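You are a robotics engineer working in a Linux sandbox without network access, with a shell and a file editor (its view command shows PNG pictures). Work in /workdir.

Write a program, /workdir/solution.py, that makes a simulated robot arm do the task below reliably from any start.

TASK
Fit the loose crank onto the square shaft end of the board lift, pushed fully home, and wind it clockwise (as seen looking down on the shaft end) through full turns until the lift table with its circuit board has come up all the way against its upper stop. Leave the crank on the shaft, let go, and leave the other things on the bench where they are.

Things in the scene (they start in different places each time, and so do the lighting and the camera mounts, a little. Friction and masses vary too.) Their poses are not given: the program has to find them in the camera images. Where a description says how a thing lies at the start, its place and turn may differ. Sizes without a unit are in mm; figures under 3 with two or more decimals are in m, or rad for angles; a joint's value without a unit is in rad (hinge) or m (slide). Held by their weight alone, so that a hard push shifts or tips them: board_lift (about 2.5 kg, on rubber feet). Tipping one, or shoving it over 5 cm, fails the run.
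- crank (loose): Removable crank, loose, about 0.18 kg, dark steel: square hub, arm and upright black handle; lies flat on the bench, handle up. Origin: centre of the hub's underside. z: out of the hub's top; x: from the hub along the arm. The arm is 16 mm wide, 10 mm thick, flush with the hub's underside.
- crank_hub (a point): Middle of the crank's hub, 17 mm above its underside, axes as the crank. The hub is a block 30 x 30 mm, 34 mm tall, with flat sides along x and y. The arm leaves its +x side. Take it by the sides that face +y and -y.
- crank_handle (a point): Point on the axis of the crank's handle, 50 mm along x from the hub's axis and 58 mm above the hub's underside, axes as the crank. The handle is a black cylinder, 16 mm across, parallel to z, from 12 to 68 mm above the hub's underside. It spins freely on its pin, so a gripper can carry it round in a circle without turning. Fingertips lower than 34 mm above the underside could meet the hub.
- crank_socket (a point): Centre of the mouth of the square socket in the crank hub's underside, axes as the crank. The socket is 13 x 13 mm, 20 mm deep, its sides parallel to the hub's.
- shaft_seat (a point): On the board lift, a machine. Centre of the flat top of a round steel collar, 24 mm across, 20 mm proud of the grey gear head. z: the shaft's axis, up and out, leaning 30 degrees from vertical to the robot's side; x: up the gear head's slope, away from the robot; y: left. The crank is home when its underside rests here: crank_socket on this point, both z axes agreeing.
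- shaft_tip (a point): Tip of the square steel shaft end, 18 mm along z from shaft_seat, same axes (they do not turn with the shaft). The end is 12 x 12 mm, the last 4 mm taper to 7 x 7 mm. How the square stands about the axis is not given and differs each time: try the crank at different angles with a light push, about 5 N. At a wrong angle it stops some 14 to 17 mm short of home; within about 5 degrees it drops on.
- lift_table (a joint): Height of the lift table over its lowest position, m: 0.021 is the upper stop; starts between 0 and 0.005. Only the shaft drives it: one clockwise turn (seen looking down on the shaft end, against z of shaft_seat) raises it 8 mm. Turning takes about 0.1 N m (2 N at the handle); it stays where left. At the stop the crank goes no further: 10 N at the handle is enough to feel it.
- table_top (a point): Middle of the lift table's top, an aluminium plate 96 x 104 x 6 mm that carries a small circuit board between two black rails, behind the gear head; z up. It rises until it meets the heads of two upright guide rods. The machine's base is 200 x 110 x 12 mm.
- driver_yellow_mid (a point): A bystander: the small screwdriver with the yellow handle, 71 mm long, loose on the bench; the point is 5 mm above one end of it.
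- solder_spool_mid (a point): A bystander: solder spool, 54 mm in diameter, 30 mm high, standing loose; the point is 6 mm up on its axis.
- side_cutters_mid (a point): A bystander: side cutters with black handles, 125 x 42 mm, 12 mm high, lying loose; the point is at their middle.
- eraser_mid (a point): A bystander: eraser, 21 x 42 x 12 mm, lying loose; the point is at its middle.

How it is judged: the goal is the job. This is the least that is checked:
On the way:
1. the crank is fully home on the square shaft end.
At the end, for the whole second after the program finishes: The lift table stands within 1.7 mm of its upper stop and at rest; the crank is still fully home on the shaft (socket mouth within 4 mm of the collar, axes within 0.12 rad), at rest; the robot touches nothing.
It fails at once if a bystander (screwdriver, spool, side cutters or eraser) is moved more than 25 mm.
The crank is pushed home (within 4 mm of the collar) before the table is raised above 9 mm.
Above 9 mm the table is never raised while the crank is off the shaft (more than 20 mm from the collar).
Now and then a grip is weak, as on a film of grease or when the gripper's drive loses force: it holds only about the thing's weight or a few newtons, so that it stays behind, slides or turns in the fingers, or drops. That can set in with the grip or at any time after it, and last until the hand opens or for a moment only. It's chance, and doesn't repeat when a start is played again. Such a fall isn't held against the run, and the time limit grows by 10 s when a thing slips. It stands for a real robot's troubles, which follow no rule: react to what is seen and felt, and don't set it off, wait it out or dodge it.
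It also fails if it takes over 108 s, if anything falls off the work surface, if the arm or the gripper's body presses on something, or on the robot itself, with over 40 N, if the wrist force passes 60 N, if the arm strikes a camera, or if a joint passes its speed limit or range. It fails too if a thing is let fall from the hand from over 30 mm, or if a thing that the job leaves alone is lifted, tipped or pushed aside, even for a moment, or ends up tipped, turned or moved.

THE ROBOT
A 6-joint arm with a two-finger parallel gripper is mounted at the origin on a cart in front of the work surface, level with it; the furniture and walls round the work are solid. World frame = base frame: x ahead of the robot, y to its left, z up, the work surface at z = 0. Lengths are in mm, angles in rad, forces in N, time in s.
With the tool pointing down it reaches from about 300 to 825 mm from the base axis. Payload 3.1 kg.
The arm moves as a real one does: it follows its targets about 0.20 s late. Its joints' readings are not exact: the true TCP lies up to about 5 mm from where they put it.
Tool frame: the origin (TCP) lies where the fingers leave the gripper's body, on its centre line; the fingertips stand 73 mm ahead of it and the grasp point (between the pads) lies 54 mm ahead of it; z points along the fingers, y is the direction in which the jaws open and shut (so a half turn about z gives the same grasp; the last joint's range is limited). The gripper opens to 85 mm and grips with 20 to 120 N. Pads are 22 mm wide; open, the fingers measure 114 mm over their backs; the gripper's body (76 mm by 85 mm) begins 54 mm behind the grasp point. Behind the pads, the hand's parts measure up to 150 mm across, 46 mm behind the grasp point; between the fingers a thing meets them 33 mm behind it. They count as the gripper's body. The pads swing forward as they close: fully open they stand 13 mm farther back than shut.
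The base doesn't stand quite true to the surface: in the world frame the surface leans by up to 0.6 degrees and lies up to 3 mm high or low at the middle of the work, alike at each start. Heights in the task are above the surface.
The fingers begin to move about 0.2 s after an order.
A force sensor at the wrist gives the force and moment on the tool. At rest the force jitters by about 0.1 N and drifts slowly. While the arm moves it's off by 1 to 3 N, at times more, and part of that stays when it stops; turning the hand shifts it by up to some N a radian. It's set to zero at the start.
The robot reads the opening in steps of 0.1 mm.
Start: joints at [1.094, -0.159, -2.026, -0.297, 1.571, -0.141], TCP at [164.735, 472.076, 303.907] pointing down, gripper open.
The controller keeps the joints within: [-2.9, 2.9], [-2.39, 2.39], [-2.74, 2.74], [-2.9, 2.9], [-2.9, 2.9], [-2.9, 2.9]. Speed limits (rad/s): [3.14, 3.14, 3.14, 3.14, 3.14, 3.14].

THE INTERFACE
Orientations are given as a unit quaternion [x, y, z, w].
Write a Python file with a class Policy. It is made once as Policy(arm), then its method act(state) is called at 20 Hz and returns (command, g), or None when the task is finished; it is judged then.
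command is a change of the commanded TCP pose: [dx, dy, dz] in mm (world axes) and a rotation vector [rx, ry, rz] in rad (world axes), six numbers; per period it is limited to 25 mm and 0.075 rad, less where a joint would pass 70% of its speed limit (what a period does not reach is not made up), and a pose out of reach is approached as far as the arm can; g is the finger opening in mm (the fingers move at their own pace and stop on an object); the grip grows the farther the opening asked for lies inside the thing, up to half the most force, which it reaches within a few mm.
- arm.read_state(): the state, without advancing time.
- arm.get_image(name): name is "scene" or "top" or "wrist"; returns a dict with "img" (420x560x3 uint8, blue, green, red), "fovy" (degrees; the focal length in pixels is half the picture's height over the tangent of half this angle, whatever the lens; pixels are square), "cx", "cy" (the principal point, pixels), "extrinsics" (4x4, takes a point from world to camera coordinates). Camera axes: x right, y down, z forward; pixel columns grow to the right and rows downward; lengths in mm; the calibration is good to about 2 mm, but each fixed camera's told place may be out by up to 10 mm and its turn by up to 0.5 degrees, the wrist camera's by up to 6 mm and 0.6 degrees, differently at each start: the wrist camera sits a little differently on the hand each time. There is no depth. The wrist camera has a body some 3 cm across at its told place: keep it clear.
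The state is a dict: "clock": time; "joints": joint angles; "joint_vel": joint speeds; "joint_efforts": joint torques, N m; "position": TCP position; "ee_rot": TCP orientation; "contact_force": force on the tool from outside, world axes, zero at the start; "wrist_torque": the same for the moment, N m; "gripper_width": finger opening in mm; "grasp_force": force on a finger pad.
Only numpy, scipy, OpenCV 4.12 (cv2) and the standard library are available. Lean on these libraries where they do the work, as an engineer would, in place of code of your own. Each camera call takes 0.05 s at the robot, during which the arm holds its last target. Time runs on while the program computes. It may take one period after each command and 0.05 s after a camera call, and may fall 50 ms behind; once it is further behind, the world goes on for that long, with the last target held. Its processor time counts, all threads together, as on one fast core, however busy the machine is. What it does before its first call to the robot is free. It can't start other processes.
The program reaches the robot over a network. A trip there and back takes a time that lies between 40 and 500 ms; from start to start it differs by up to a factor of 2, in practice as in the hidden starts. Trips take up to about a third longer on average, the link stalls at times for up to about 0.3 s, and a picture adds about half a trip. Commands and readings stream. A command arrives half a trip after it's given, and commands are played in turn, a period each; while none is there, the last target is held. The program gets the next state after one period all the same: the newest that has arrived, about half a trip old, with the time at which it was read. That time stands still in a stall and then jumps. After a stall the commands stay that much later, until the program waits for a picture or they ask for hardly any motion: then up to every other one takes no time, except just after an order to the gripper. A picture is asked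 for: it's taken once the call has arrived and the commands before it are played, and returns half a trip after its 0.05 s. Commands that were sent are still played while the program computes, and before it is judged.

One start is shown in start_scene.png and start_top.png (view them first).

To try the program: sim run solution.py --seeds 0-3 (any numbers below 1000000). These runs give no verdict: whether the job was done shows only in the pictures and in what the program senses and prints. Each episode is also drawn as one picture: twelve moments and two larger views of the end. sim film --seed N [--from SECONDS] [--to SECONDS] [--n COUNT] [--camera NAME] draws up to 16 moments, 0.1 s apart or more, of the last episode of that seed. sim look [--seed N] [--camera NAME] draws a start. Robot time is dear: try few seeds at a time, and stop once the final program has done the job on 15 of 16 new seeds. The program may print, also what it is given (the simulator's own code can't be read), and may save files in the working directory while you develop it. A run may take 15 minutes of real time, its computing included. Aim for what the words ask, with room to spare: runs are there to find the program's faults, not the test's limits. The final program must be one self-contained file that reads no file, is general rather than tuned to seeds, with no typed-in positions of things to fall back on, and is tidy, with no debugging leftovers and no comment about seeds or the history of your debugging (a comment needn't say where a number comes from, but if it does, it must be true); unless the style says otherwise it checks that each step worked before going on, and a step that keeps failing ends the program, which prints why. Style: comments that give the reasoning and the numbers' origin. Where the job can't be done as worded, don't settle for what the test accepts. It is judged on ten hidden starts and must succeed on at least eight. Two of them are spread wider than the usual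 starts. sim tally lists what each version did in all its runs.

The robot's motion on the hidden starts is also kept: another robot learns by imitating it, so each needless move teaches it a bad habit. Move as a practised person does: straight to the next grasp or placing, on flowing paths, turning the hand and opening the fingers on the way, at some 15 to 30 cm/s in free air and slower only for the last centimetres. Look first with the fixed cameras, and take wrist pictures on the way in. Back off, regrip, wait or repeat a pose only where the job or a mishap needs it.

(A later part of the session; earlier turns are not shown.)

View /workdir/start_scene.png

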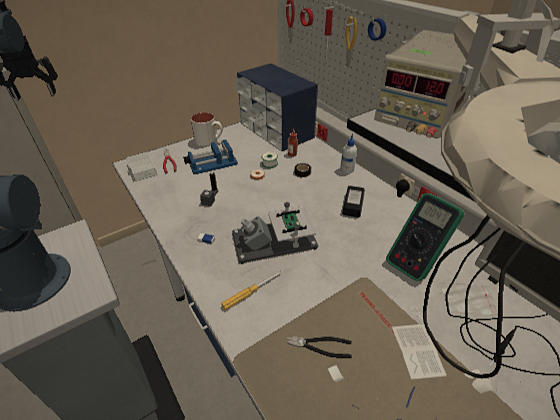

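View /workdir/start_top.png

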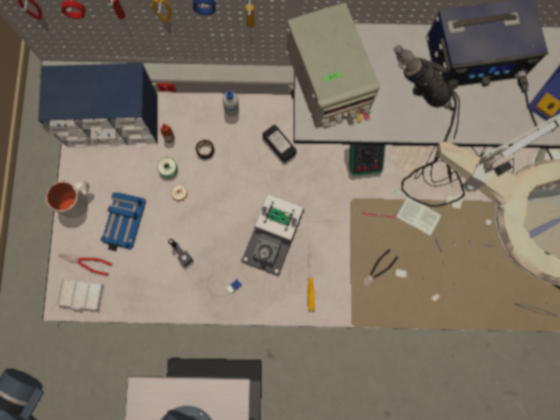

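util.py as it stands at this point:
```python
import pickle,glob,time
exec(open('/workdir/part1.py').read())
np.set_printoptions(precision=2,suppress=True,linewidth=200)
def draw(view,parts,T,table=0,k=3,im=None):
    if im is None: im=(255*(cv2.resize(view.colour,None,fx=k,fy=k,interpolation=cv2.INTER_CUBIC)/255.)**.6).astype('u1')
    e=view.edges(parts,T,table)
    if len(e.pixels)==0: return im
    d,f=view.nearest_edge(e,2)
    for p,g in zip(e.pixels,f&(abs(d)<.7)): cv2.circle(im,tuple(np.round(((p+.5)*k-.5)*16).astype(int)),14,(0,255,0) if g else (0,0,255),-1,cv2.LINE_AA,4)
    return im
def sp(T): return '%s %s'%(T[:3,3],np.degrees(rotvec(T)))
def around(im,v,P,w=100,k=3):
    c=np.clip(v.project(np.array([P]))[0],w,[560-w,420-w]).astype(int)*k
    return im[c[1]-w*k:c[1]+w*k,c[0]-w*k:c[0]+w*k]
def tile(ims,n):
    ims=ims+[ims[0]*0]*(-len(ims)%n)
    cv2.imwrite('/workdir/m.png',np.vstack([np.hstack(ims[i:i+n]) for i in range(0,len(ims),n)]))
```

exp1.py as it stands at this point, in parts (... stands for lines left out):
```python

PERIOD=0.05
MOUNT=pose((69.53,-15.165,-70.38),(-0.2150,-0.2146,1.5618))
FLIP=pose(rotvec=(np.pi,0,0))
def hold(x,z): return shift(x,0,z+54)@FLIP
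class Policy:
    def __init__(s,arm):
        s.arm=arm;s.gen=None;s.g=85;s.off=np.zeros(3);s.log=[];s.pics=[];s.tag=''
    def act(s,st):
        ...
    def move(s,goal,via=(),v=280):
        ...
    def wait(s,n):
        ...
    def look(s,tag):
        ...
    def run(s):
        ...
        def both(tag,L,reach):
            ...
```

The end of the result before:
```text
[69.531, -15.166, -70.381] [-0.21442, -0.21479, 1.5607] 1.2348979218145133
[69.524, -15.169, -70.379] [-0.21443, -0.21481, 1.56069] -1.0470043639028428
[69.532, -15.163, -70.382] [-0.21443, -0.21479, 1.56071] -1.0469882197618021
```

```bash
cd /workdir; sed -i 's/(-0.2150,-0.2146,1.5618)/(-0.21443,-0.2148,1.5607)/' exp1.py dev.py; sim run dev.py --seeds 0
cat > pl.py <<'E'
from util import *
import sys
log,pics=pickle.load(open(sys.argv[1],'rb'))
S=[p for p in pics if p[0]=='S'][0][1];Q=S[:3,:3]
for i,(tag,st,T,g) in enumerate(log):
    if tag in sys.argv[2].split(',') and i%int(sys.argv[3])==0:
        print(tag,'%.2f'%st['clock'],'cmd',(T[:3,3]-S[:3,3])@Q,'err',(st['position']-T[:3,3])@Q,'F',st['contact_force']@Q,'M',st['wrist_torque']@Q,'g %.1f %.1f %.1f'%(g,st['gripper_width'],st['grasp_force']))
E
python3 pl.py data/exp_0.pkl close,insert,hold,lat,open 2
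```

```text
seed 0: ran (30.99 s, 0.15 s of it while the program computed)
  peaks (forces smoothed over 0.04 s; joint_speed as a share of its limit): {'wrist_N': 22.61, 'joint_speed': 0.27}
  printed:
    off [-1.83  1.63 -2.74] 0.8055555555555556
    crank [451.84  40.55   0.  ] [ 0.  0. 30.] [442.23  43.36  -1.85] [ 0.56  0.64 30.04] 0.8901098901098901
    lift held [-0.56 -0.06  0.15] [-0.09  0.3  -0.12] 0.7616580310880829
    lift lift [ 568.05 -216.94   70.15] [0. 0. 0.] [ 568.44 -218.06   70.26] [ 0.92 -0.11  0.06] 2.1915722846383296 0.9048507462686567
    square -31.93177767959795
    pre held [-0.1   0.32 -0.61] [ 0.17 -0.05 -0.45] 0.654639175257732
    pre lift [ 568.44 -218.06   70.26] [ 0.92 -0.11  0.06] [ 568.59 -217.62   70.25] [ 0.9  -0.48 -0.06] 2.391693437769194 0.9602122015915119
    home held [-0.03 -0.07  0.1 ] [0.06 0.17 0.14] 0.6804123711340206
    home lift [ 568.59 -217.62   70.25] [ 0.9  -0.48 -0.06] [ 568.52 -218.13   70.56] [ 0.95 -0.52 -0.02] 2.4398780949917014 0.9034090909090909
    z -1.9000000000000024 [-13.93   4.64  13.11]
    wound 3.8500000000000028 14.614929797912758
seed 0 drawn, picture: /workdir/pics/film_4_0.png
1 run
close 4.52 cmd [-107.32  260.43   65.25] err [20.75 -0.88 26.63] F [ 3.36 -2.2  -2.37] M [-0.09 -0.14  0.02] g 20.0 55.0 0.0
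close 4.62 cmd [-107.32  260.43   65.25] err [13.72 -0.88 16.34] F [ 3.4  -2.51 -2.14] M [-0.08 -0.13  0.02] g 20.0 55.0 0.0
close 4.72 cmd [-107.32  260.43   65.25] err [ 8.25 -0.91  8.24] F [ 3.23 -2.56 -2.08] M [-0.08 -0.13  0.01] g 20.0 55.0 0.0
close 4.82 cmd [-107.32  260.43   65.25] err [ 4.56 -0.84  3.43] F [ 3.3  -2.34 -2.34] M [-0.09 -0.14  0.02] g 20.0 55.0 0.0
close 4.91 cmd [-107.32  260.43   65.25] err [ 2.6  -0.75  1.48] F [ 3.67 -2.5  -2.15] M [-0.09 -0.14  0.02] g 20.0 53.6 0.0
close 5.01 cmd [-107.32  260.43   65.25] err [ 1.49 -0.4   0.65] F [ 3.54 -2.46 -2.12] M [-0.09 -0.14  0.02] g 20.0 39.3 0.0
close 5.12 cmd [-107.32  260.43   65.25] err [ 1.35 -0.18  0.48] F [ 6.   -1.23  6.1 ] M [-0.12 -0.08  0.04] g 20.0 29.1 65.1
close 5.22 cmd [-107.32  260.43   65.25] err [ 1.39 -0.15  0.47] F [ 5.1  -2.23  3.52] M [-0.11  0.17  0.04] g 20.0 29.1 63.9
close 5.32 cmd [-107.32  260.43   65.25] err [ 1.35 -0.15  0.49] F [ 6.27 -2.34  1.96] M [-0.13 -0.16  0.04] g 20.0 29.1 64.0
close 5.41 cmd [-107.32  260.43   65.25] err [ 1.35 -0.15  0.49] F [ 6.77 -2.22  2.86] M [-0.14 -0.15  0.05] g 20.0 29.1 64.1
insert 9.35 cmd [ 0.2  -0.29 99.96] err [-0.45 -1.02  0.8 ] F [ 4.5  -9.03 -1.16] M [-0.31  0.38 -0.11] g 20.0 29.1 63.1
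insert 9.45 cmd [ 0.2  -0.29 99.46] err [-0.23 -0.59  1.16] F [ 4.39 -8.96 -1.05] M [-0.3  0.4 -0.1] g 20.0 29.1 63.1
insert 9.56 cmd [ 0.2  -0.29 98.96] err [-0.08 -0.26  1.58] F [ 4.45 -8.97 -1.16] M [-0.3   0.39 -0.11] g 20.0 29.1 63.1
insert 9.65 cmd [ 0.2  -0.29 98.46] err [-0.01 -0.11  1.9 ] F [ 4.47 -9.21 -1.06] M [-0.29  0.38 -0.1 ] g 20.0 29.1 63.1
insert 9.76 cmd [ 0.2  -0.29 97.96] err [ 0.01 -0.01  2.07] F [ 4.42 -9.16 -1.07] M [-0.3   0.38 -0.1 ] g 20.0 29.1 63.1
insert 9.86 cmd [ 0.2  -0.29 97.46] err [0.01 0.02 2.15] F [ 4.25 -9.11 -0.99] M [-0.3   0.38 -0.1 ] g 20.0 29.1 63.1
insert 9.96 cmd [ 0.2  -0.29 96.96] err [0.   0.03 2.19] F [ 4.31 -9.12 -1.  ] M [-0.3   0.41 -0.1 ] g 20.0 29.1 63.1
insert 10.05 cmd [ 0.2  -0.29 96.46] err [-0.    0.02  2.24] F [ 4.25 -8.96 -1.05] M [-0.3   0.39 -0.11] g 20.0 29.1 63.1
insert 10.15 cmd [ 0.2  -0.29 95.96] err [0.01 0.02 2.25] F [ 4.39 -8.84 -1.12] M [-0.3   0.37 -0.11] g 20.0 29.1 63.1
insert 10.25 cmd [ 0.2  -0.29 95.46] err [0.   0.02 2.25] F [ 4.25 -8.98 -0.87] M [-0.3   0.38 -0.11] g 20.0 29.1 63.1
insert 10.35 cmd [ 0.2  -0.29 94.96] err [0.01 0.01 2.27] F [ 4.38 -9.18 -1.1 ] M [-0.31  0.39 -0.1 ] g 20.0 29.1 63.1
insert 10.46 cmd [ 0.2  -0.29 94.46] err [-0.    0.    2.22] F [ 4.4  -8.96 -1.1 ] M [-0.3   0.38 -0.11] g 20.0 29.1 63.1
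insert 10.55 cmd [ 0.2  -0.29 93.96] err [-0.    0.01  2.26] F [ 4.48 -8.95 -1.02] M [-0.3   0.39 -0.11] g 20.0 29.1 63.1
insert 10.66 cmd [ 0.2  -0.29 93.46] err [0.01 0.   2.23] F [ 4.61 -9.16 -1.06] M [-0.3   0.38 -0.12] g 20.0 29.1 63.1
insert 10.75 cmd [ 0.2  -0.29 92.96] err [ 0.01 -0.01  2.27] F [ 4.38 -9.06 -0.86] M [-0.31  0.38 -0.11] g 20.0 29.1 63.1
insert 10.86 cmd [ 0.2  -0.29 92.46] err [ 0.01 -0.    2.23] F [ 4.38 -9.05 -0.94] M [-0.29  0.39 -0.1 ] g 20.0 29.1 63.1
insert 10.96 cmd [ 0.2  -0.29 91.96] err [-0.   -0.01  2.22] F [ 4.44 -8.96 -1.19] M [-0.3   0.39 -0.12] g 20.0 29.1 63.1
insert 11.05 cmd [ 0.2  -0.29 91.46] err [ 0.01 -0.    2.28] F [ 4.53 -8.93 -1.15] M [-0.3   0.39 -0.1 ] g 20.0 29.1 63.1
insert 11.15 cmd [ 0.2  -0.29 90.96] err [ 0.   -0.    2.27] F [ 4.16 -8.99 -1.11] M [-0.3   0.38 -0.1 ] g 20.0 29.1 63.1
insert 11.26 cmd [ 0.2  -0.29 90.46] err [ 0.   -0.    2.23] F [ 4.24 -9.17 -0.97] M [-0.3   0.38 -0.12] g 20.0 29.1 63.1
insert 11.35 cmd [ 0.2  -0.29 89.96] err [ 0.   -0.01  2.27] F [ 4.19 -9.02 -1.  ] M [-0.29  0.38 -0.09] g 20.0 29.1 63.1
insert 11.45 cmd [ 0.2  -0.29 89.46] err [-0.01  0.    2.26] F [ 4.18 -9.04 -1.17] M [-0.29  0.39 -0.11] g 20.0 29.1 63.1
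insert 11.56 cmd [ 0.2  -0.29 88.96] err [-0.    0.    2.23] F [ 4.3  -9.01 -0.94] M [-0.3   0.4  -0.11] g 20.0 29.1 63.1
insert 11.66 cmd [ 0.2  -0.29 88.46] err [0.   0.   2.22] F [ 4.46 -9.06 -0.9 ] M [-0.3   0.39 -0.11] g 20.0 29.1 63.1
insert 11.76 cmd [ 0.2  -0.29 87.96] err [ 0.01 -0.    2.23] F [ 4.45 -9.05 -0.99] M [-0.3   0.39 -0.11] g 20.0 29.1 63.1
insert 11.85 cmd [ 0.2  -0.29 87.46] err [0.   0.01 2.26] F [ 4.39 -9.09 -0.96] M [-0.3   0.39 -0.12] g 20.0 29.1 63.1
insert 11.96 cmd [ 0.2  -0.29 86.96] err [ 0.   -0.    2.23] F [ 4.58 -9.   -1.25] M [-0.29  0.39 -0.11] g 20.0 29.1 63.1
insert 12.06 cmd [ 0.2  -0.29 86.46] err [0.   0.   2.23] F [ 4.4  -8.88 -1.21] M [-0.3   0.38 -0.1 ] g 20.0 29.1 63.1
insert 12.16 cmd [ 0.2  -0.29 85.96] err [-0.    0.    2.22] F [ 4.39 -8.89 -1.19] M [-0.3   0.38 -0.1 ] g 20.0 29.1 63.1
insert 12.25 cmd [ 0.2  -0.29 85.46] err [-0.    0.    2.27] F [ 4.43 -8.8  -1.09] M [-0.3   0.38 -0.11] g 20.0 29.1 63.1
insert 12.35 cmd [ 0.2  -0.29 84.96] err [-0.01  0.    2.27] F [ 4.43 -8.82 -1.12] M [-0.29  0.39 -0.11] g 20.0 29.1 63.1
insert 12.46 cmd [ 0.2  -0.29 84.46] err [-0.    0.01  2.22] F [ 4.25 -8.82 -0.92] M [-0.29  0.39 -0.11] g 20.0 29.1 63.1
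insert 12.55 cmd [ 0.2  -0.29 83.96] err [0.   0.   2.27] F [ 4.48 -8.83 -0.94] M [-0.29  0.38 -0.11] g 20.0 29.1 63.1
insert 12.66 cmd [ 0.2  -0.29 83.46] err [ 0.   -0.    2.23] F [ 4.58 -8.93 -0.99] M [-0.3   0.37 -0.11] g 20.0 29.1 63.1
insert 12.75 cmd [ 0.2  -0.29 82.96] err [-0.    0.01  2.26] F [ 4.35 -8.98 -0.84] M [-0.3   0.38 -0.1 ] g 20.0 29.1 63.1
insert 12.85 cmd [ 0.2  -0.29 82.46] err [-0.01  0.    2.26] F [ 4.4  -8.93 -0.97] M [-0.29  0.37 -0.1 ] g 20.0 29.1 63.1
insert 12.96 cmd [ 0.2  -0.29 81.96] err [-0.    0.    2.22] F [ 4.6  -9.04 -0.95] M [-0.3   0.38 -0.11] g 20.0 29.1 63.1
insert 13.06 cmd [ 0.2  -0.29 81.46] err [-0.    0.01  2.23] F [ 4.5  -8.99 -1.04] M [-0.3   0.38 -0.11] g 20.0 29.1 63.1
insert 13.15 cmd [ 0.2  -0.29 81.26] err [-0.    0.01  1.96] F [ 4.58 -9.06 -1.12] M [-0.3   0.39 -0.11] g 20.0 29.1 63.1
insert 13.26 cmd [ 0.2  -0.29 81.06] err [-0.    0.    1.62] F [ 4.4  -8.97 -1.06] M [-0.3   0.39 -0.1 ] g 20.0 29.1 63.1
insert 13.36 cmd [ 0.2  -0.29 80.86] err [-0.    0.01  1.32] F [ 4.38 -9.01 -1.05] M [-0.3   0.38 -0.1 ] g 20.0 29.1 63.1
insert 13.46 cmd [ 0.2  -0.29 80.66] err [-0.01  0.01  1.08] F [ 4.31 -8.87 -0.88] M [-0.31  0.39 -0.11] g 20.0 29.1 63.1
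insert 13.55 cmd [ 0.2  -0.29 80.46] err [-0.    0.01  0.99] F [ 4.28 -8.85 -0.96] M [-0.29  0.38 -0.11] g 20.0 29.1 63.1
insert 13.66 cmd [ 0.2  -0.29 80.26] err [-0.    0.    0.92] F [ 4.37 -9.06 -1.01] M [-0.3  0.4 -0.1] g 20.0 29.1 63.1
insert 13.76 cmd [ 0.2  -0.29 80.06] err [-0.01 -0.    0.91] F [ 4.37 -9.   -1.04] M [-0.29  0.39 -0.12] g 20.0 29.1 63.1
insert 13.86 cmd [ 0.2  -0.29 79.86] err [0.  0.  0.9] F [ 4.27 -9.   -0.97] M [-0.3   0.38 -0.11] g 20.0 29.1 63.1
insert 13.95 cmd [ 0.2  -0.29 79.66] err [-0.    0.    0.91] F [ 4.24 -8.92 -0.85] M [-0.29  0.39 -0.11] g 20.0 29.1 63.1
insert 14.06 cmd [ 0.2  -0.29 79.46] err [-0.01 -0.    0.89] F [ 4.36 -8.8  -0.94] M [-0.31  0.4  -0.11] g 20.0 29.1 63.1
insert 14.15 cmd [ 0.2  -0.29 79.26] err [0.   0.   0.91] F [ 4.31 -8.74 -0.96] M [-0.31  0.37 -0.1 ] g 20.0 29.1 63.1
insert 14.25 cmd [ 0.2  -0.29 79.06] err [-0.01  0.01  0.9 ] F [ 4.38 -8.94 -0.93] M [-0.29  0.38 -0.11] g 20.0 29.1 63.1
insert 14.35 cmd [ 0.2  -0.29 78.86] err [-0.01  0.    0.91] F [ 4.39 -8.97 -0.96] M [-0.29  0.39 -0.1 ] g 20.0 29.1 63.1
insert 14.46 cmd [ 0.2  -0.29 78.66] err [-0.01  0.01  0.89] F [ 4.38 -9.03 -1.02] M [-0.31  0.39 -0.1 ] g 20.0 29.1 63.1
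insert 14.56 cmd [ 0.2  -0.29 78.46] err [-0.01  0.01  0.88] F [ 4.41 -9.07 -0.94] M [-0.3   0.39 -0.11] g 20.0 29.1 63.1
insert 14.66 cmd [ 0.2  -0.29 78.26] err [-0.01  0.01  0.89] F [ 4.24 -9.03 -0.99] M [-0.29  0.38 -0.11] g 20.0 29.1 63.1
insert 14.76 cmd [ 0.2  -0.29 78.06] err [-0.02  0.    0.88] F [ 4.36 -9.   -1.05] M [-0.3   0.39 -0.11] g 20.0 29.1 63.1
insert 14.86 cmd [ 0.2  -0.29 77.86] err [0.   0.   0.89] F [ 4.27 -9.05 -1.04] M [-0.3   0.39 -0.11] g 20.0 29.1 63.1
insert 14.96 cmd [ 0.2  -0.29 77.66] err [-0.01  0.01  0.89] F [ 4.36 -8.95 -0.97] M [-0.3   0.39 -0.09] g 20.0 29.1 63.1
insert 15.05 cmd [ 0.2  -0.29 77.46] err [-0.01  0.    0.91] F [ 4.41 -9.06 -0.92] M [-0.31  0.39 -0.11] g 20.0 29.1 63.1
insert 15.16 cmd [ 0.2  -0.29 77.26] err [ 0.   -0.    0.91] F [ 4.13 -8.86 -0.42] M [-0.28  0.41 -0.11] g 20.0 29.1 63.1
insert 15.26 cmd [ 0.2  -0.29 77.06] err [ 0.14 -0.07  1.08] F [ 4.05 -8.86  0.86] M [-0.26  0.45 -0.1 ] g 20.0 29.1 63.1
insert 15.36 cmd [ 0.2  -0.29 76.86] err [ 0.27 -0.16  1.25] F [ 3.89 -8.76  2.46] M [-0.24  0.52 -0.12] g 20.0 29.1 63.3
insert 15.46 cmd [ 0.2  -0.29 76.66] err [ 0.4  -0.23  1.41] F [ 3.77 -8.26  4.56] M [-0.17  0.57 -0.11] g 20.0 29.1 63.5
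hold 15.56 cmd [ 0.2  -0.29 76.56] err [ 0.47 -0.35  1.48] F [ 2.93 -7.65  7.54] M [-0.01  0.72 -0.12] g 20.0 29.1 63.9
hold 15.66 cmd [ 0.2  -0.29 76.56] err [ 0.47 -0.39  1.44] F [ 1.92 -6.6  10.29] M [ 0.19  0.97 -0.12] g 20.0 29.1 64.3
hold 15.76 cmd [ 0.2  -0.29 76.56] err [ 0.48 -0.4   1.41] F [ 1.   -5.62 12.93] M [ 0.37  1.18 -0.12] g 20.0 29.1 64.6
hold 15.85 cmd [ 0.2  -0.29 76.56] err [ 0.48 -0.42  1.39] F [-0.04 -4.8  15.2 ] M [ 0.51  1.37 -0.12] g 20.0 29.1 64.9
hold 15.96 cmd [ 0.2  -0.29 76.56] err [ 0.48 -0.43  1.37] F [-0.65 -4.41 16.49] M [ 0.59  1.5  -0.12] g 20.0 29.1 65.1
hold 16.05 cmd [ 0.2  -0.29 76.56] err [ 0.48 -0.44  1.37] F [-0.9  -4.25 16.94] M [ 0.63  1.52 -0.13] g 20.0 29.1 65.2
hold 16.15 cmd [ 0.2  -0.29 76.56] err [ 0.48 -0.43  1.37] F [-0.93 -4.19 17.09] M [ 0.63  1.55 -0.13] g 20.0 29.1 65.2
hold 16.26 cmd [ 0.2  -0.29 76.56] err [ 0.47 -0.44  1.37] F [-0.92 -4.08 17.14] M [ 0.64  1.55 -0.12] g 20.0 29.1 65.2
hold 16.36 cmd [ 0.2  -0.29 76.56] err [ 0.48 -0.43  1.37] F [-0.91 -4.09 17.18] M [ 0.64  1.56 -0.13] g 20.0 29.1 65.2
hold 16.40 cmd [ 0.2  -0.29 76.56] err [ 0.48 -0.43  1.36] F [-1.03 -4.16 17.21] M [ 0.65  1.54 -0.13] g 20.0 29.1 65.2
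lat 16.56 cmd [ 0.8  -0.65 77.06] err [-0.12 -0.07  0.86] F [-1.   -4.17 17.2 ] M [ 0.66  1.56 -0.12] g 20.0 29.1 65.2
lat 17.02 cmd [ 0.8  -0.65 77.06] err [-0.13 -0.07  0.86] F [-0.92 -4.08 17.17] M [ 0.65  1.55 -0.13] g 20.0 29.1 65.2
lat 17.12 cmd [ 0.8  -0.65 77.06] err [-0.12 -0.07  0.86] F [-0.92 -4.13 17.21] M [ 0.64  1.56 -0.13] g 20.0 29.1 65.2
lat 17.22 cmd [ 0.8  -0.65 77.06] err [-0.12 -0.07  0.86] F [-0.95 -4.14 17.17] M [ 0.65  1.55 -0.12] g 20.0 29.1 65.2
lat 17.32 cmd [ 0.8  -0.65 77.06] err [-0.12 -0.07  0.86] F [-0.91 -4.17 17.15] M [ 0.65  1.55 -0.13] g 20.0 29.1 65.2
lat 17.42 cmd [ 0.8  -0.65 77.06] err [-0.12 -0.07  0.86] F [-1.02 -4.15 17.15] M [ 0.65  1.56 -0.13] g 20.0 29.1 65.2
lat 17.52 cmd [ 0.8  -0.65 77.06] err [-0.12 -0.07  0.86] F [-0.98 -4.11 17.24] M [ 0.65  1.55 -0.12] g 20.0 29.1 65.2
lat 17.62 cmd [ 0.8  -0.65 77.06] err [-0.11 -0.08  0.86] F [-1.33 -3.94 17.29] M [ 0.66  1.59 -0.13] g 20.0 29.1 65.2
lat 17.71 cmd [-0.4   0.08 77.05] err [ 1.12 -0.83  0.86] F [-2.52 -3.51 18.04] M [ 0.78  1.85 -0.14] g 20.0 29.1 65.3
lat 17.81 cmd [-0.4   0.08 77.05] err [ 1.11 -0.83  0.86] F [-2.47 -3.42 17.97] M [ 0.77  1.85 -0.12] g 20.0 29.1 65.3
lat 17.92 cmd [-0.4   0.08 77.05] err [ 1.11 -0.83  0.85] F [-2.43 -3.43 18.06] M [ 0.78  1.84 -0.12] g 20.0 29.1 65.3
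lat 18.02 cmd [-0.4   0.08 77.05] err [ 1.12 -0.83  0.86] F [-2.54 -3.42 18.  ] M [ 0.79  1.83 -0.13] g 20.0 29.1 65.3
lat 18.12 cmd [-0.4   0.08 77.05] err [ 1.12 -0.83  0.86] F [-2.37 -3.39 17.99] M [ 0.79  1.84 -0.13] g 20.0 29.1 65.3
lat 18.22 cmd [-0.4   0.08 77.05] err [ 1.12 -0.83  0.86] F [-2.37 -3.47 18.02] M [ 0.77  1.84 -0.12] g 20.0 29.1 65.3
lat 18.31 cmd [-0.4   0.08 77.05] err [ 1.12 -0.83  0.86] F [-2.38 -3.52 18.12] M [ 0.78  1.83 -0.13] g 20.0 29.1 65.3
lat 18.42 cmd [-0.16 -0.88 77.06] err [0.87 0.13 0.85] F [-2.42 -3.45 17.97] M [ 0.79  1.84 -0.11] g 20.0 29.1 65.3
lat 18.51 cmd [-0.16 -0.88 77.06] err [0.88 0.13 0.86] F [-2.41 -3.4  18.07] M [ 0.78  1.84 -0.13] g 20.0 29.1 65.3
lat 18.62 cmd [-0.16 -0.88 77.06] err [0.89 0.14 0.88] F [-2.66 -3.51 16.75] M [ 0.77  1.88 -0.11] g 20.0 29.1 65.3
lat 18.72 cmd [-0.16 -0.88 77.06] err [0.88 0.14 0.87] F [-2.63 -3.51 16.78] M [ 0.76  1.88 -0.13] g 20.0 29.1 65.3
lat 18.82 cmd [-0.16 -0.88 77.06] err [0.87 0.14 0.87] F [-2.67 -3.43 16.76] M [ 0.76  1.88 -0.12] g 20.0 29.1 65.3
lat 18.92 cmd [-0.16 -0.88 77.06] err [0.87 0.15 0.87] F [-2.7  -3.47 16.72] M [ 0.76  1.88 -0.12] g 20.0 29.1 65.3
lat 19.01 cmd [-0.16 -0.88 77.06] err [0.88 0.14 0.87] F [-2.7  -3.5  16.68] M [ 0.77  1.86 -0.13] g 20.0 29.1 65.3
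lat 19.11 cmd [-0.16 -0.88 77.06] err [0.88 0.15 0.86] F [-2.6  -3.57 16.77] M [ 0.75  1.88 -0.13] g 20.0 29.1 65.3
lat 19.22 cmd [ 0.56  0.31 77.06] err [ 0.15 -1.06  0.87] F [-2.62 -3.45 16.71] M [ 0.77  1.88 -0.13] g 20.0 29.1 65.3
lat 19.32 cmd [ 0.56  0.31 77.06] err [ 0.14 -1.06  0.87] F [-2.65 -3.5  16.7 ] M [ 0.77  1.87 -0.12] g 20.0 29.1 65.3
lat 19.41 cmd [ 0.56  0.31 77.06] err [ 0.15 -1.06  0.88] F [-2.64 -3.48 16.81] M [ 0.77  1.89 -0.13] g 20.0 29.1 65.3
lat 19.51 cmd [ 0.56  0.31 77.06] err [ 0.14 -1.05  0.87] F [-2.63 -3.56 16.74] M [ 0.77  1.88 -0.12] g 20.0 29.1 65.3
lat 19.62 cmd [ 0.56  0.31 77.06] err [ 0.15 -1.04  0.87] F [-2.7  -3.69 16.86] M [ 0.72  1.89 -0.13] g 20.0 29.1 65.3
lat 19.72 cmd [ 0.56  0.31 77.06] err [ 0.16 -1.05  0.87] F [-2.69 -3.62 16.95] M [ 0.74  1.88 -0.13] g 20.0 29.1 65.3
lat 19.82 cmd [ 0.56  0.31 77.06] err [ 0.15 -1.05  0.87] F [-2.66 -3.67 16.88] M [ 0.75  1.9  -0.11] g 20.0 29.1 65.3
lat 19.92 cmd [ 0.2  -0.28 77.06] err [ 0.51 -0.45  0.86] F [-2.62 -3.63 16.79] M [ 0.73  1.87 -0.12] g 20.0 29.1 65.3
lat 20.02 cmd [ 0.2  -0.28 77.06] err [ 0.51 -0.46  0.87] F [-2.65 -3.59 16.77] M [ 0.75  1.88 -0.12] g 20.0 29.1 65.3
lat 20.12 cmd [ 0.2  -0.28 77.06] err [ 0.51 -0.46  0.87] F [-2.68 -3.61 16.88] M [ 0.73  1.89 -0.12] g 20.0 29.1 65.3
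lat 20.22 cmd [ 0.2  -0.28 77.06] err [ 0.51 -0.46  0.87] F [-2.64 -3.62 16.84] M [ 0.74  1.88 -0.12] g 20.0 29.1 65.3
lat 20.32 cmd [ 0.2  -0.28 77.06] err [ 0.52 -0.46  0.88] F [-2.59 -3.64 16.86] M [ 0.74  1.89 -0.12] g 20.0 29.1 65.3
lat 20.42 cmd [ 0.2  -0.28 77.06] err [ 0.51 -0.45  0.86] F [-2.63 -3.61 16.84] M [ 0.74  1.89 -0.13] g 20.0 29.1 65.3
lat 20.51 cmd [ 0.2  -0.28 77.06] err [ 0.51 -0.46  0.87] F [-2.61 -3.57 16.76] M [ 0.74  1.88 -0.12] g 20.0 29.1 65.3
lat 20.61 cmd [ 0.2  -0.28 77.06] err [ 0.51 -0.46  0.87] F [-2.6  -3.6  16.82] M [ 0.74  1.89 -0.12] g 20.0 29.1 65.3
open 20.72 cmd [ 0.2  -0.28 77.06] err [ 0.51 -0.46  0.87] F [-2.61 -3.6  16.83] M [ 0.74  1.89 -0.11] g 45.0 29.1 65.3
open 20.82 cmd [ 0.2  -0.28 77.06] err [ 0.51 -0.46  0.87] F [-2.57 -3.59 16.76] M [ 0.73  1.88 -0.12] g 45.0 29.1 65.3
open 20.91 cmd [ 0.2  -0.28 77.06] err [ 0.51 -0.47  0.87] F [-2.62 -3.55 16.76] M [ 0.74  1.88 -0.12] g 45.0 29.1 65.3
open 21.02 cmd [ 0.2  -0.28 77.06] err [ 0.51 -0.45  0.87] F [-2.65 -3.55 16.85] M [ 0.74  1.88 -0.12] g 45.0 29.1 65.3
open 21.11 cmd [ 0.2  -0.28 77.06] err [ 0.49 -0.4   0.59] F [ 4.78 -8.15  1.21] M [-0.25  0.23 -0.09] g 45.0 36.3 0.0
open 21.22 cmd [ 0.2  -0.28 77.06] err [ 0.67 -0.47  0.63] F [ 5.31 -8.82  0.74] M [-0.29  0.2  -0.1 ] g 45.0 45.0 0.0
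```

```bash
cd /workdir; python3 pl.py data/exp_0.pkl close2,wind,stop 1 | cut -c1-170
```

View /workdir/pics/film_4_0.png

```text
close2 22.07 cmd [ 42.43 -26.45 112.  ] err [-27.75  19.4   -7.45] F [ 5.74 -8.86  1.22] M [-0.3   0.17 -0.09] g 14.0 45.0 0.0
close2 22.43 cmd [ 42.43 -26.45 112.  ] err [-2.86  2.98 -1.21] F [ 5.64 -8.7   0.73] M [-0.31  0.15 -0.09] g 14.0 45.0 0.0
close2 22.49 cmd [ 42.43 -26.45 112.  ] err [-1.84  2.   -0.89] F [ 5.3  -8.95  0.79] M [-0.31  0.16 -0.08] g 14.0 45.0 0.0
close2 22.53 cmd [ 42.43 -26.45 112.  ] err [-1.38  1.49 -0.72] F [ 5.53 -8.85  0.68] M [-0.31  0.14 -0.1 ] g 14.0 45.0 0.0
close2 22.58 cmd [ 42.43 -26.45 112.  ] err [-1.    1.03 -0.55] F [ 5.4  -8.91  0.76] M [-0.32  0.15 -0.1 ] g 14.0 45.0 0.0
close2 22.63 cmd [ 42.43 -26.45 112.  ] err [-0.76  0.7  -0.43] F [ 5.28 -9.06  0.75] M [-0.31  0.16 -0.09] g 14.0 45.0 0.0
close2 22.68 cmd [ 42.43 -26.45 112.  ] err [-0.57  0.47 -0.33] F [ 5.42 -9.    0.7 ] M [-0.31  0.15 -0.09] g 14.0 45.0 0.0
close2 22.74 cmd [ 42.43 -26.45 112.  ] err [-0.43  0.28 -0.24] F [ 5.48 -8.94  0.78] M [-0.31  0.17 -0.08] g 14.0 45.0 0.0
close2 22.79 cmd [ 42.43 -26.45 112.  ] err [-0.34  0.17 -0.18] F [ 5.43 -8.88  0.56] M [-0.31  0.17 -0.1 ] g 14.0 42.5 0.0
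close2 22.84 cmd [ 42.43 -26.45 112.  ] err [-0.27  0.11 -0.15] F [ 5.53 -8.79  0.51] M [-0.3   0.16 -0.11] g 14.0 35.5 0.0
close2 22.89 cmd [ 42.43 -26.45 112.  ] err [-0.22  0.07 -0.13] F [ 5.56 -8.68  0.6 ] M [-0.31  0.16 -0.1 ] g 14.0 27.9 0.0
close2 22.94 cmd [ 42.43 -26.45 112.  ] err [-0.19  0.04 -0.1 ] F [ 5.47 -8.73  0.68] M [-0.31  0.16 -0.09] g 14.0 20.4 0.0
close2 22.98 cmd [ 42.43 -26.45 112.  ] err [-0.16  0.01 -0.07] F [ 5.7  -7.65  1.36] M [-0.2   0.14 -0.09] g 14.0 15.1 25.7
close2 23.04 cmd [ 42.43 -26.45 112.  ] err [-0.13  0.01 -0.06] F [ 5.28 -8.88  1.55] M [-0.29  0.22 -0.1 ] g 14.0 14.8 37.5
close2 23.09 cmd [ 42.43 -26.45 112.  ] err [-0.12  0.   -0.06] F [ 5.16 -8.8   1.44] M [-0.27  0.27 -0.1 ] g 14.0 14.8 37.5
close2 23.13 cmd [ 42.43 -26.45 112.  ] err [-0.13 -0.   -0.06] F [ 5.15 -8.73  1.43] M [-0.27  0.28 -0.1 ] g 14.0 14.8 37.5
close2 23.19 cmd [ 42.43 -26.45 112.  ] err [-0.13 -0.01 -0.05] F [ 5.07 -8.77  1.47] M [-0.28  0.28 -0.1 ] g 14.0 14.8 37.5
close2 23.24 cmd [ 42.43 -26.45 112.  ] err [-0.13 -0.01 -0.05] F [ 5.04 -8.79  1.47] M [-0.26  0.28 -0.1 ] g 14.0 14.8 37.5
close2 23.29 cmd [ 42.43 -26.45 112.  ] err [-0.12 -0.   -0.05] F [ 5.13 -8.65  1.43] M [-0.26  0.27 -0.1 ] g 14.0 14.8 37.5
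close2 23.34 cmd [ 42.43 -26.45 112.  ] err [-0.13 -0.   -0.05] F [ 5.13 -8.73  1.39] M [-0.26  0.27 -0.1 ] g 14.0 14.8 37.5
close2 23.39 cmd [ 42.43 -26.45 112.  ] err [-0.12 -0.   -0.05] F [ 5.04 -8.68  1.4 ] M [-0.26  0.27 -0.09] g 8.0 14.8 37.5
close2 23.44 cmd [ 42.43 -26.45 112.  ] err [-0.13 -0.   -0.06] F [ 5.04 -8.62  1.42] M [-0.27  0.27 -0.1 ] g 8.0 14.8 37.5
close2 23.49 cmd [ 42.43 -26.45 112.  ] err [-0.13 -0.   -0.05] F [ 5.19 -8.6   1.4 ] M [-0.27  0.27 -0.09] g 8.0 14.8 37.5
close2 23.54 cmd [ 42.43 -26.45 112.  ] err [-0.14 -0.   -0.06] F [ 5.11 -8.65  1.5 ] M [-0.26  0.26 -0.09] g 8.0 14.8 37.5
close2 23.59 cmd [ 42.43 -26.45 112.  ] err [-0.13  0.   -0.05] F [ 5.2  -8.72  1.42] M [-0.27  0.26 -0.09] g 8.0 14.8 37.5
close2 23.64 cmd [ 42.43 -26.45 112.  ] err [-0.13 -0.02 -0.05] F [ 5.09 -8.75  1.46] M [-0.27  0.26 -0.09] g 8.0 14.8 37.5
close2 23.68 cmd [ 42.43 -26.45 112.  ] err [-0.13 -0.   -0.05] F [ 5.11 -8.7   1.54] M [-0.27  0.26 -0.09] g 8.0 14.8 37.5
close2 23.74 cmd [ 42.43 -26.45 112.  ] err [-0.13 -0.01 -0.05] F [ 5.1  -8.74  1.4 ] M [-0.25  0.26 -0.11] g 8.0 14.8 37.5
close2 23.79 cmd [ 42.43 -26.45 112.  ] err [-0.1  -0.02 -0.02] F [ 5.   -8.67  1.6 ] M [-0.24  0.31 -0.1 ] g 8.0 14.3 58.4
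close2 23.83 cmd [ 42.43 -26.45 112.  ] err [-0.11 -0.02 -0.03] F [ 5.28 -8.74  1.83] M [-0.25  0.27 -0.09] g 8.0 14.3 58.4
close2 23.89 cmd [ 42.43 -26.45 112.  ] err [-0.11 -0.02 -0.03] F [ 5.15 -8.76  1.78] M [-0.27  0.27 -0.1 ] g 8.0 14.3 58.4
close2 23.94 cmd [ 42.43 -26.45 112.  ] err [-0.11 -0.01 -0.04] F [ 5.3  -8.71  1.86] M [-0.27  0.28 -0.09] g 8.0 14.3 58.4
wind 23.99 cmd [ 42.3  -26.66 112.  ] err [ 0.03  0.2  -0.03] F [ 5.09 -8.73  1.86] M [-0.26  0.29 -0.09] g 8.0 14.3 58.4
wind 24.04 cmd [ 42.03 -27.08 112.  ] err [ 0.29  0.62 -0.03] F [ 5.02 -8.7   1.81] M [-0.26  0.28 -0.09] g 8.0 14.3 58.4
wind 24.09 cmd [ 41.62 -27.71 112.  ] err [ 0.69  1.24 -0.03] F [ 5.08 -8.7   1.8 ] M [-0.25  0.28 -0.09] g 8.0 14.3 58.4
wind 24.13 cmd [ 41.06 -28.53 112.  ] err [ 1.34  2.04 -0.05] F [ 4.47 -8.36  1.28] M [-0.18  0.44 -0.1 ] g 8.0 14.3 58.4
wind 24.19 cmd [ 40.33 -29.55 112.  ] err [ 2.07  3.06 -0.04] F [ 4.31 -8.34  1.28] M [-0.18  0.44 -0.1 ] g 8.0 14.3 58.4
wind 24.24 cmd [ 39.43 -30.75 112.  ] err [ 2.97  4.25 -0.05] F [ 4.35 -8.39  1.23] M [-0.17  0.44 -0.09] g 8.0 14.3 58.4
wind 24.28 cmd [ 38.33 -32.11 112.  ] err [ 4.08  5.62 -0.04] F [ 4.33 -8.26  1.24] M [-0.18  0.46 -0.1 ] g 8.0 14.3 58.4
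wind 24.34 cmd [ 37.01 -33.62 112.  ] err [ 5.38  7.1  -0.03] F [ 4.44 -8.21  1.22] M [-0.16  0.44 -0.09] g 8.0 14.3 58.4
wind 24.38 cmd [ 35.46 -35.25 112.  ] err [6.79 8.39 0.03] F [ 4.28 -8.32  0.84] M [-0.19  0.4  -0.1 ] g 8.0 14.3 58.4
wind 24.43 cmd [ 33.66 -36.97 112.  ] err [8.41 9.67 0.12] F [ 4.49 -8.33  0.4 ] M [-0.19  0.39 -0.1 ] g 8.0 14.3 58.4
wind 24.48 cmd [ 31.57 -38.77 112.  ] err [10.28 10.91  0.25] F [ 4.34 -8.32 -0.45] M [-0.21  0.35 -0.09] g 8.0 14.3 58.4
wind 24.54 cmd [ 29.19 -40.59 112.  ] err [12.22 11.87  0.39] F [ 3.94 -7.72 -1.  ] M [-0.09  0.45 -0.09] g 8.0 14.3 58.4
wind 24.59 cmd [ 26.49 -42.4  112.  ] err [14.49 12.9   0.5 ] F [ 3.13 -6.42 -1.38] M [ 0.15  0.68 -0.1 ] g 8.0 14.3 58.4
wind 24.64 cmd [ 23.46 -44.15 112.  ] err [17.03 13.74  0.62] F [ 1.66 -5.03 -1.96] M [ 0.41  0.94 -0.11] g 8.0 14.3 58.4
wind 24.69 cmd [ 20.09 -45.79 112.  ] err [19.9  14.48  0.75] F [-0.01 -3.89 -2.88] M [ 0.7   1.22 -0.09] g 8.0 14.3 58.4
wind 24.74 cmd [ 16.37 -47.25 112.  ] err [23.51 15.33  1.09] F [-1.31 -2.97 -2.35] M [ 1.03  1.55 -0.08] g 8.0 14.3 58.4
wind 24.79 cmd [ 12.3  -48.46 112.  ] err [26.6  15.32  1.29] F [ 0.26 -2.38 -2.88] M [ 1.06  1.21 -0.08] g 8.0 14.2 58.4
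wind 24.83 cmd [  7.89 -49.37 112.  ] err [29.78 14.93  1.4 ] F [ 1.19 -2.36 -3.4 ] M [ 0.95  1.03 -0.09] g 8.0 14.2 58.4
wind 24.89 cmd [  3.17 -49.9  112.  ] err [32.39 13.33  1.44] F [ 2.44 -3.3  -2.98] M [ 0.82  0.79 -0.08] g 8.0 14.2 58.5
wind 24.93 cmd [ -1.83 -49.97 112.  ] err [35.67 11.92  1.55] F [ 3.06 -3.29 -3.17] M [ 0.75  0.63 -0.08] g 8.0 14.2 58.4
wind 24.99 cmd [ -6.8  -49.53 112.  ] err [37.92  9.41  1.73] F [ 3.64 -4.37 -3.36] M [ 0.66  0.45 -0.08] g 8.0 14.2 58.4
wind 25.03 cmd [-11.72 -48.61 112.  ] err [40.59  6.98  1.87] F [ 4.37 -4.28 -4.26] M [ 0.58  0.34 -0.07] g 8.0 14.2 58.4
wind 25.08 cmd [-16.51 -47.2  112.  ] err [42.21  3.75  2.02] F [ 5.14 -4.32 -4.25] M [ 0.49  0.18 -0.08] g 8.0 14.2 58.4
wind 25.14 cmd [-21.14 -45.31 112.  ] err [42.26 -0.32  2.09] F [ 5.93 -5.86 -2.58] M [ 0.36  0.04 -0.08] g 8.0 14.2 58.5
wind 25.19 cmd [-25.56 -42.97 112.  ] err [42.32 -4.29  2.09] F [ 6.56 -6.59 -1.85] M [ 0.25 -0.05 -0.09] g 8.0 14.2 58.5
wind 25.24 cmd [-29.72 -40.21 112.  ] err [41.8  -8.38  2.07] F [ 7.48 -7.69 -0.71] M [ 0.17 -0.14 -0.09] g 8.0 14.2 58.7
wind 25.28 cmd [-33.59 -37.04 112.  ] err [ 41.57 -12.33   2.02] F [ 7.33 -7.49  0.53] M [ 0.11 -0.19 -0.08] g 8.0 14.2 58.9
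wind 25.34 cmd [-37.12 -33.5  112.  ] err [ 39.21 -16.41   1.92] F [ 6.71 -8.06  2.13] M [ 0.04 -0.23 -0.08] g 8.0 14.2 59.0
wind 25.39 cmd [-40.27 -29.63 112.  ] err [ 37.27 -20.21   1.82] F [ 7.11 -8.27  2.78] M [-0.02 -0.27 -0.09] g 8.0 14.2 59.1
wind 25.44 cmd [-43.03 -25.46 112.  ] err [ 34.92 -23.74   1.64] F [ 7.16 -8.74  2.69] M [-0.13 -0.29 -0.09] g 8.0 14.2 59.2
wind 25.49 cmd [-45.36 -21.04 112.  ] err [ 32.16 -26.98   1.36] F [ 7.89 -8.9   2.62] M [-0.22 -0.29 -0.1 ] g 8.0 14.2 59.2
wind 25.53 cmd [-47.23 -16.4  112.  ] err [ 29.91 -30.23   1.12] F [  7.28 -10.1    2.43] M [-0.32 -0.29 -0.09] g 8.0 14.2 59.2
wind 25.59 cmd [-48.63 -11.61 112.  ] err [ 25.82 -32.61   0.87] F [ 7.52 -9.97  2.33] M [-0.32 -0.3  -0.09] g 8.0 14.2 59.2
wind 25.64 cmd [-49.55  -6.69 112.  ] err [ 22.37 -35.01   0.75] F [ 6.96 -9.47  3.36] M [-0.3  -0.34 -0.09] g 8.0 14.2 59.2
wind 25.69 cmd [-49.97  -1.71 112.  ] err [ 18.82 -37.15   0.76] F [ 6.9  -9.51  4.17] M [-0.3  -0.4  -0.08] g 8.0 14.2 59.2
wind 25.73 cmd [-49.89   3.28 112.  ] err [ 15.59 -39.58   0.76] F [ 7.73 -8.4   3.6 ] M [-0.16 -0.57 -0.08] g 8.0 14.2 59.2
wind 25.78 cmd [-49.31   8.25 112.  ] err [ 11.6  -41.08   0.74] F [ 8.09 -8.77  2.94] M [-0.27 -0.53 -0.09] g 8.0 14.2 59.1
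wind 25.83 cmd [-48.25  13.13 112.  ] err [  7.48 -42.18   0.71] F [  7.99 -10.03   3.27] M [-0.43 -0.42 -0.1 ] g 8.0 14.2 59.1
wind 25.89 cmd [-46.69  17.88 112.  ] err [  2.87 -42.28   0.71] F [ 8.25 -9.48  2.43] M [-0.42 -0.58 -0.1 ] g 8.0 14.2 59.1
wind 25.93 cmd [-44.67  22.45 112.  ] err [ -0.9  -43.26   0.71] F [  8.08 -10.2    2.96] M [-0.49 -0.52 -0.09] g 8.0 14.2 59.2
wind 25.98 cmd [-42.21  26.8  112.  ] err [ -5.11 -43.2    0.7 ] F [ 7.98 -9.94  3.35] M [-0.53 -0.57 -0.09] g 8.0 14.2 59.2
wind 26.03 cmd [-39.32  30.88 112.  ] err [ -9.33 -42.86   0.68] F [  8.51 -10.78   3.19] M [-0.57 -0.63 -0.09] g 8.0 14.2 59.2
wind 26.08 cmd [-36.04  34.65 112.  ] err [-13.57 -42.29   0.63] F [  8.93 -10.79   3.75] M [-0.63 -0.73 -0.09] g 8.0 14.2 59.2
wind 26.14 cmd [-32.4   38.08 112.  ] err [-17.82 -40.83   0.53] F [  9.43 -11.62   2.97] M [-0.73 -0.88 -0.1 ] g 8.0 14.2 59.2
wind 26.19 cmd [-28.44  41.12 112.  ] err [-21.67 -39.19   0.26] F [  6.53 -11.4    8.43] M [-0.81 -0.49 -0.09] g 8.0 14.2 59.6
wind 26.24 cmd [-24.19  43.76 112.  ] err [-25.67 -37.13  -0.21] F [  4.55 -11.59  13.96] M [-0.87 -0.24 -0.1 ] g 8.0 14.3 60.3
wind 26.28 cmd [-19.7   45.95 112.  ] err [-29.44 -35.48  -0.37] F [  1.93 -10.46  16.4 ] M [-0.82  0.3  -0.11] g 8.0 14.3 60.5
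wind 26.34 cmd [-15.02  47.69 112.  ] err [-32.67 -31.97  -0.6 ] F [ -1.03 -10.16  19.37] M [-0.68  0.88 -0.11] g 8.0 14.3 61.0
stop 26.39 cmd [-15.02  47.69 112.  ] err [-30.91 -27.54  -0.79] F [-3.41 -8.94 22.37] M [-0.42  1.41 -0.12] g 8.0 14.3 61.4
stop 26.44 cmd [-15.02  47.69 112.  ] err [-28.54 -23.14  -0.87] F [-1.56 -8.8  18.86] M [-0.48  1.07 -0.12] g 8.0 14.3 61.0
stop 26.49 cmd [-15.02  47.69 112.  ] err [-26.05 -18.67  -0.8 ] F [ 2.55 -9.44 14.74] M [-0.79  0.39 -0.1 ] g 8.0 14.3 60.5
stop 26.54 cmd [-15.02  47.69 112.  ] err [-23.25 -14.83  -0.85] F [ 2.38 -9.45 13.81] M [-0.84  0.4  -0.1 ] g 8.0 14.3 60.5
stop 26.59 cmd [-15.02  47.69 112.  ] err [-19.92 -11.37  -1.01] F [ 0.29 -7.76 17.6 ] M [-0.55  0.76 -0.1 ] g 8.0 14.3 60.9
stop 26.63 cmd [-15.02  47.69 112.  ] err [-16.81  -8.67  -1.14] F [-0.76 -5.38 19.22] M [-0.25  0.99 -0.1 ] g 8.0 14.3 61.2
stop 26.68 cmd [-15.02  47.69 112.  ] err [-13.16  -5.98  -1.14] F [-0.12 -4.48 19.06] M [-0.1   0.99 -0.1 ] g 8.0 14.3 61.2
stop 26.74 cmd [-15.02  47.69 112.  ] err [-10.1   -3.99  -1.15] F [ 0.24 -5.34 18.2 ] M [-0.13  0.92 -0.11] g 8.0 14.3 61.2
stop 26.79 cmd [-15.02  47.69 112.  ] err [-8.37 -2.98 -1.14] F [ 0.49 -5.42 17.69] M [-0.18  0.86 -0.1 ] g 8.0 14.3 61.1
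stop 26.84 cmd [-15.02  47.69 112.  ] err [-7.27 -2.36 -1.16] F [ 0.61 -5.79 17.57] M [-0.22  0.82 -0.1 ] g 8.0 14.3 61.1
stop 26.89 cmd [-15.02  47.69 112.  ] err [-6.58 -1.99 -1.17] F [ 1.04 -5.67 17.07] M [-0.27  0.8  -0.1 ] g 8.0 14.3 61.1
stop 26.92 cmd [-15.02  47.69 112.  ] err [-6.34 -1.88 -1.17] F [ 1.11 -5.81 17.03] M [-0.28  0.81 -0.1 ] g 8.0 14.3 61.1
stop 26.92 cmd [-15.02  47.69 112.  ] err [-6.34 -1.88 -1.17] F [ 1.11 -5.81 17.03] M [-0.28  0.81 -0.1 ] g 8.0 14.3 61.1
stop 26.92 cmd [-15.02  47.69 112.  ] err [-6.34 -1.88 -1.17] F [ 1.11 -5.81 17.03] M [-0.28  0.81 -0.1 ] g 8.0 14.3 61.1
stop 26.92 cmd [-15.02  47.69 112.  ] err [-6.34 -1.88 -1.17] F [ 1.11 -5.81 17.03] M [-0.28  0.81 -0.1 ] g 8.0 14.3 61.1
stop 27.13 cmd [-15.02  47.69 112.  ] err [-5.59 -1.49 -1.19] F [ 1.23 -5.99 17.03] M [-0.28  0.81 -0.1 ] g 8.0 14.3 61.1
stop 27.19 cmd [-15.02  47.69 112.  ] err [-5.54 -1.49 -1.18] F [ 1.19 -5.96 17.16] M [-0.28  0.8  -0.09] g 8.0 14.3 61.1
stop 27.24 cmd [-15.02  47.69 112.  ] err [-5.53 -1.47 -1.19] F [ 1.22 -5.84 17.09] M [-0.29  0.79 -0.1 ] g 8.0 14.3 61.1
stop 27.29 cmd [-15.02  47.69 112.  ] err [-5.52 -1.47 -1.19] F [ 1.22 -5.91 17.06] M [-0.29  0.79 -0.09] g 8.0 14.3 61.1
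stop 27.34 cmd [-15.02  47.69 112.  ] err [-5.52 -1.46 -1.19] F [ 1.26 -5.91 17.12] M [-0.28  0.8  -0.09] g 8.0 14.3 61.1
```

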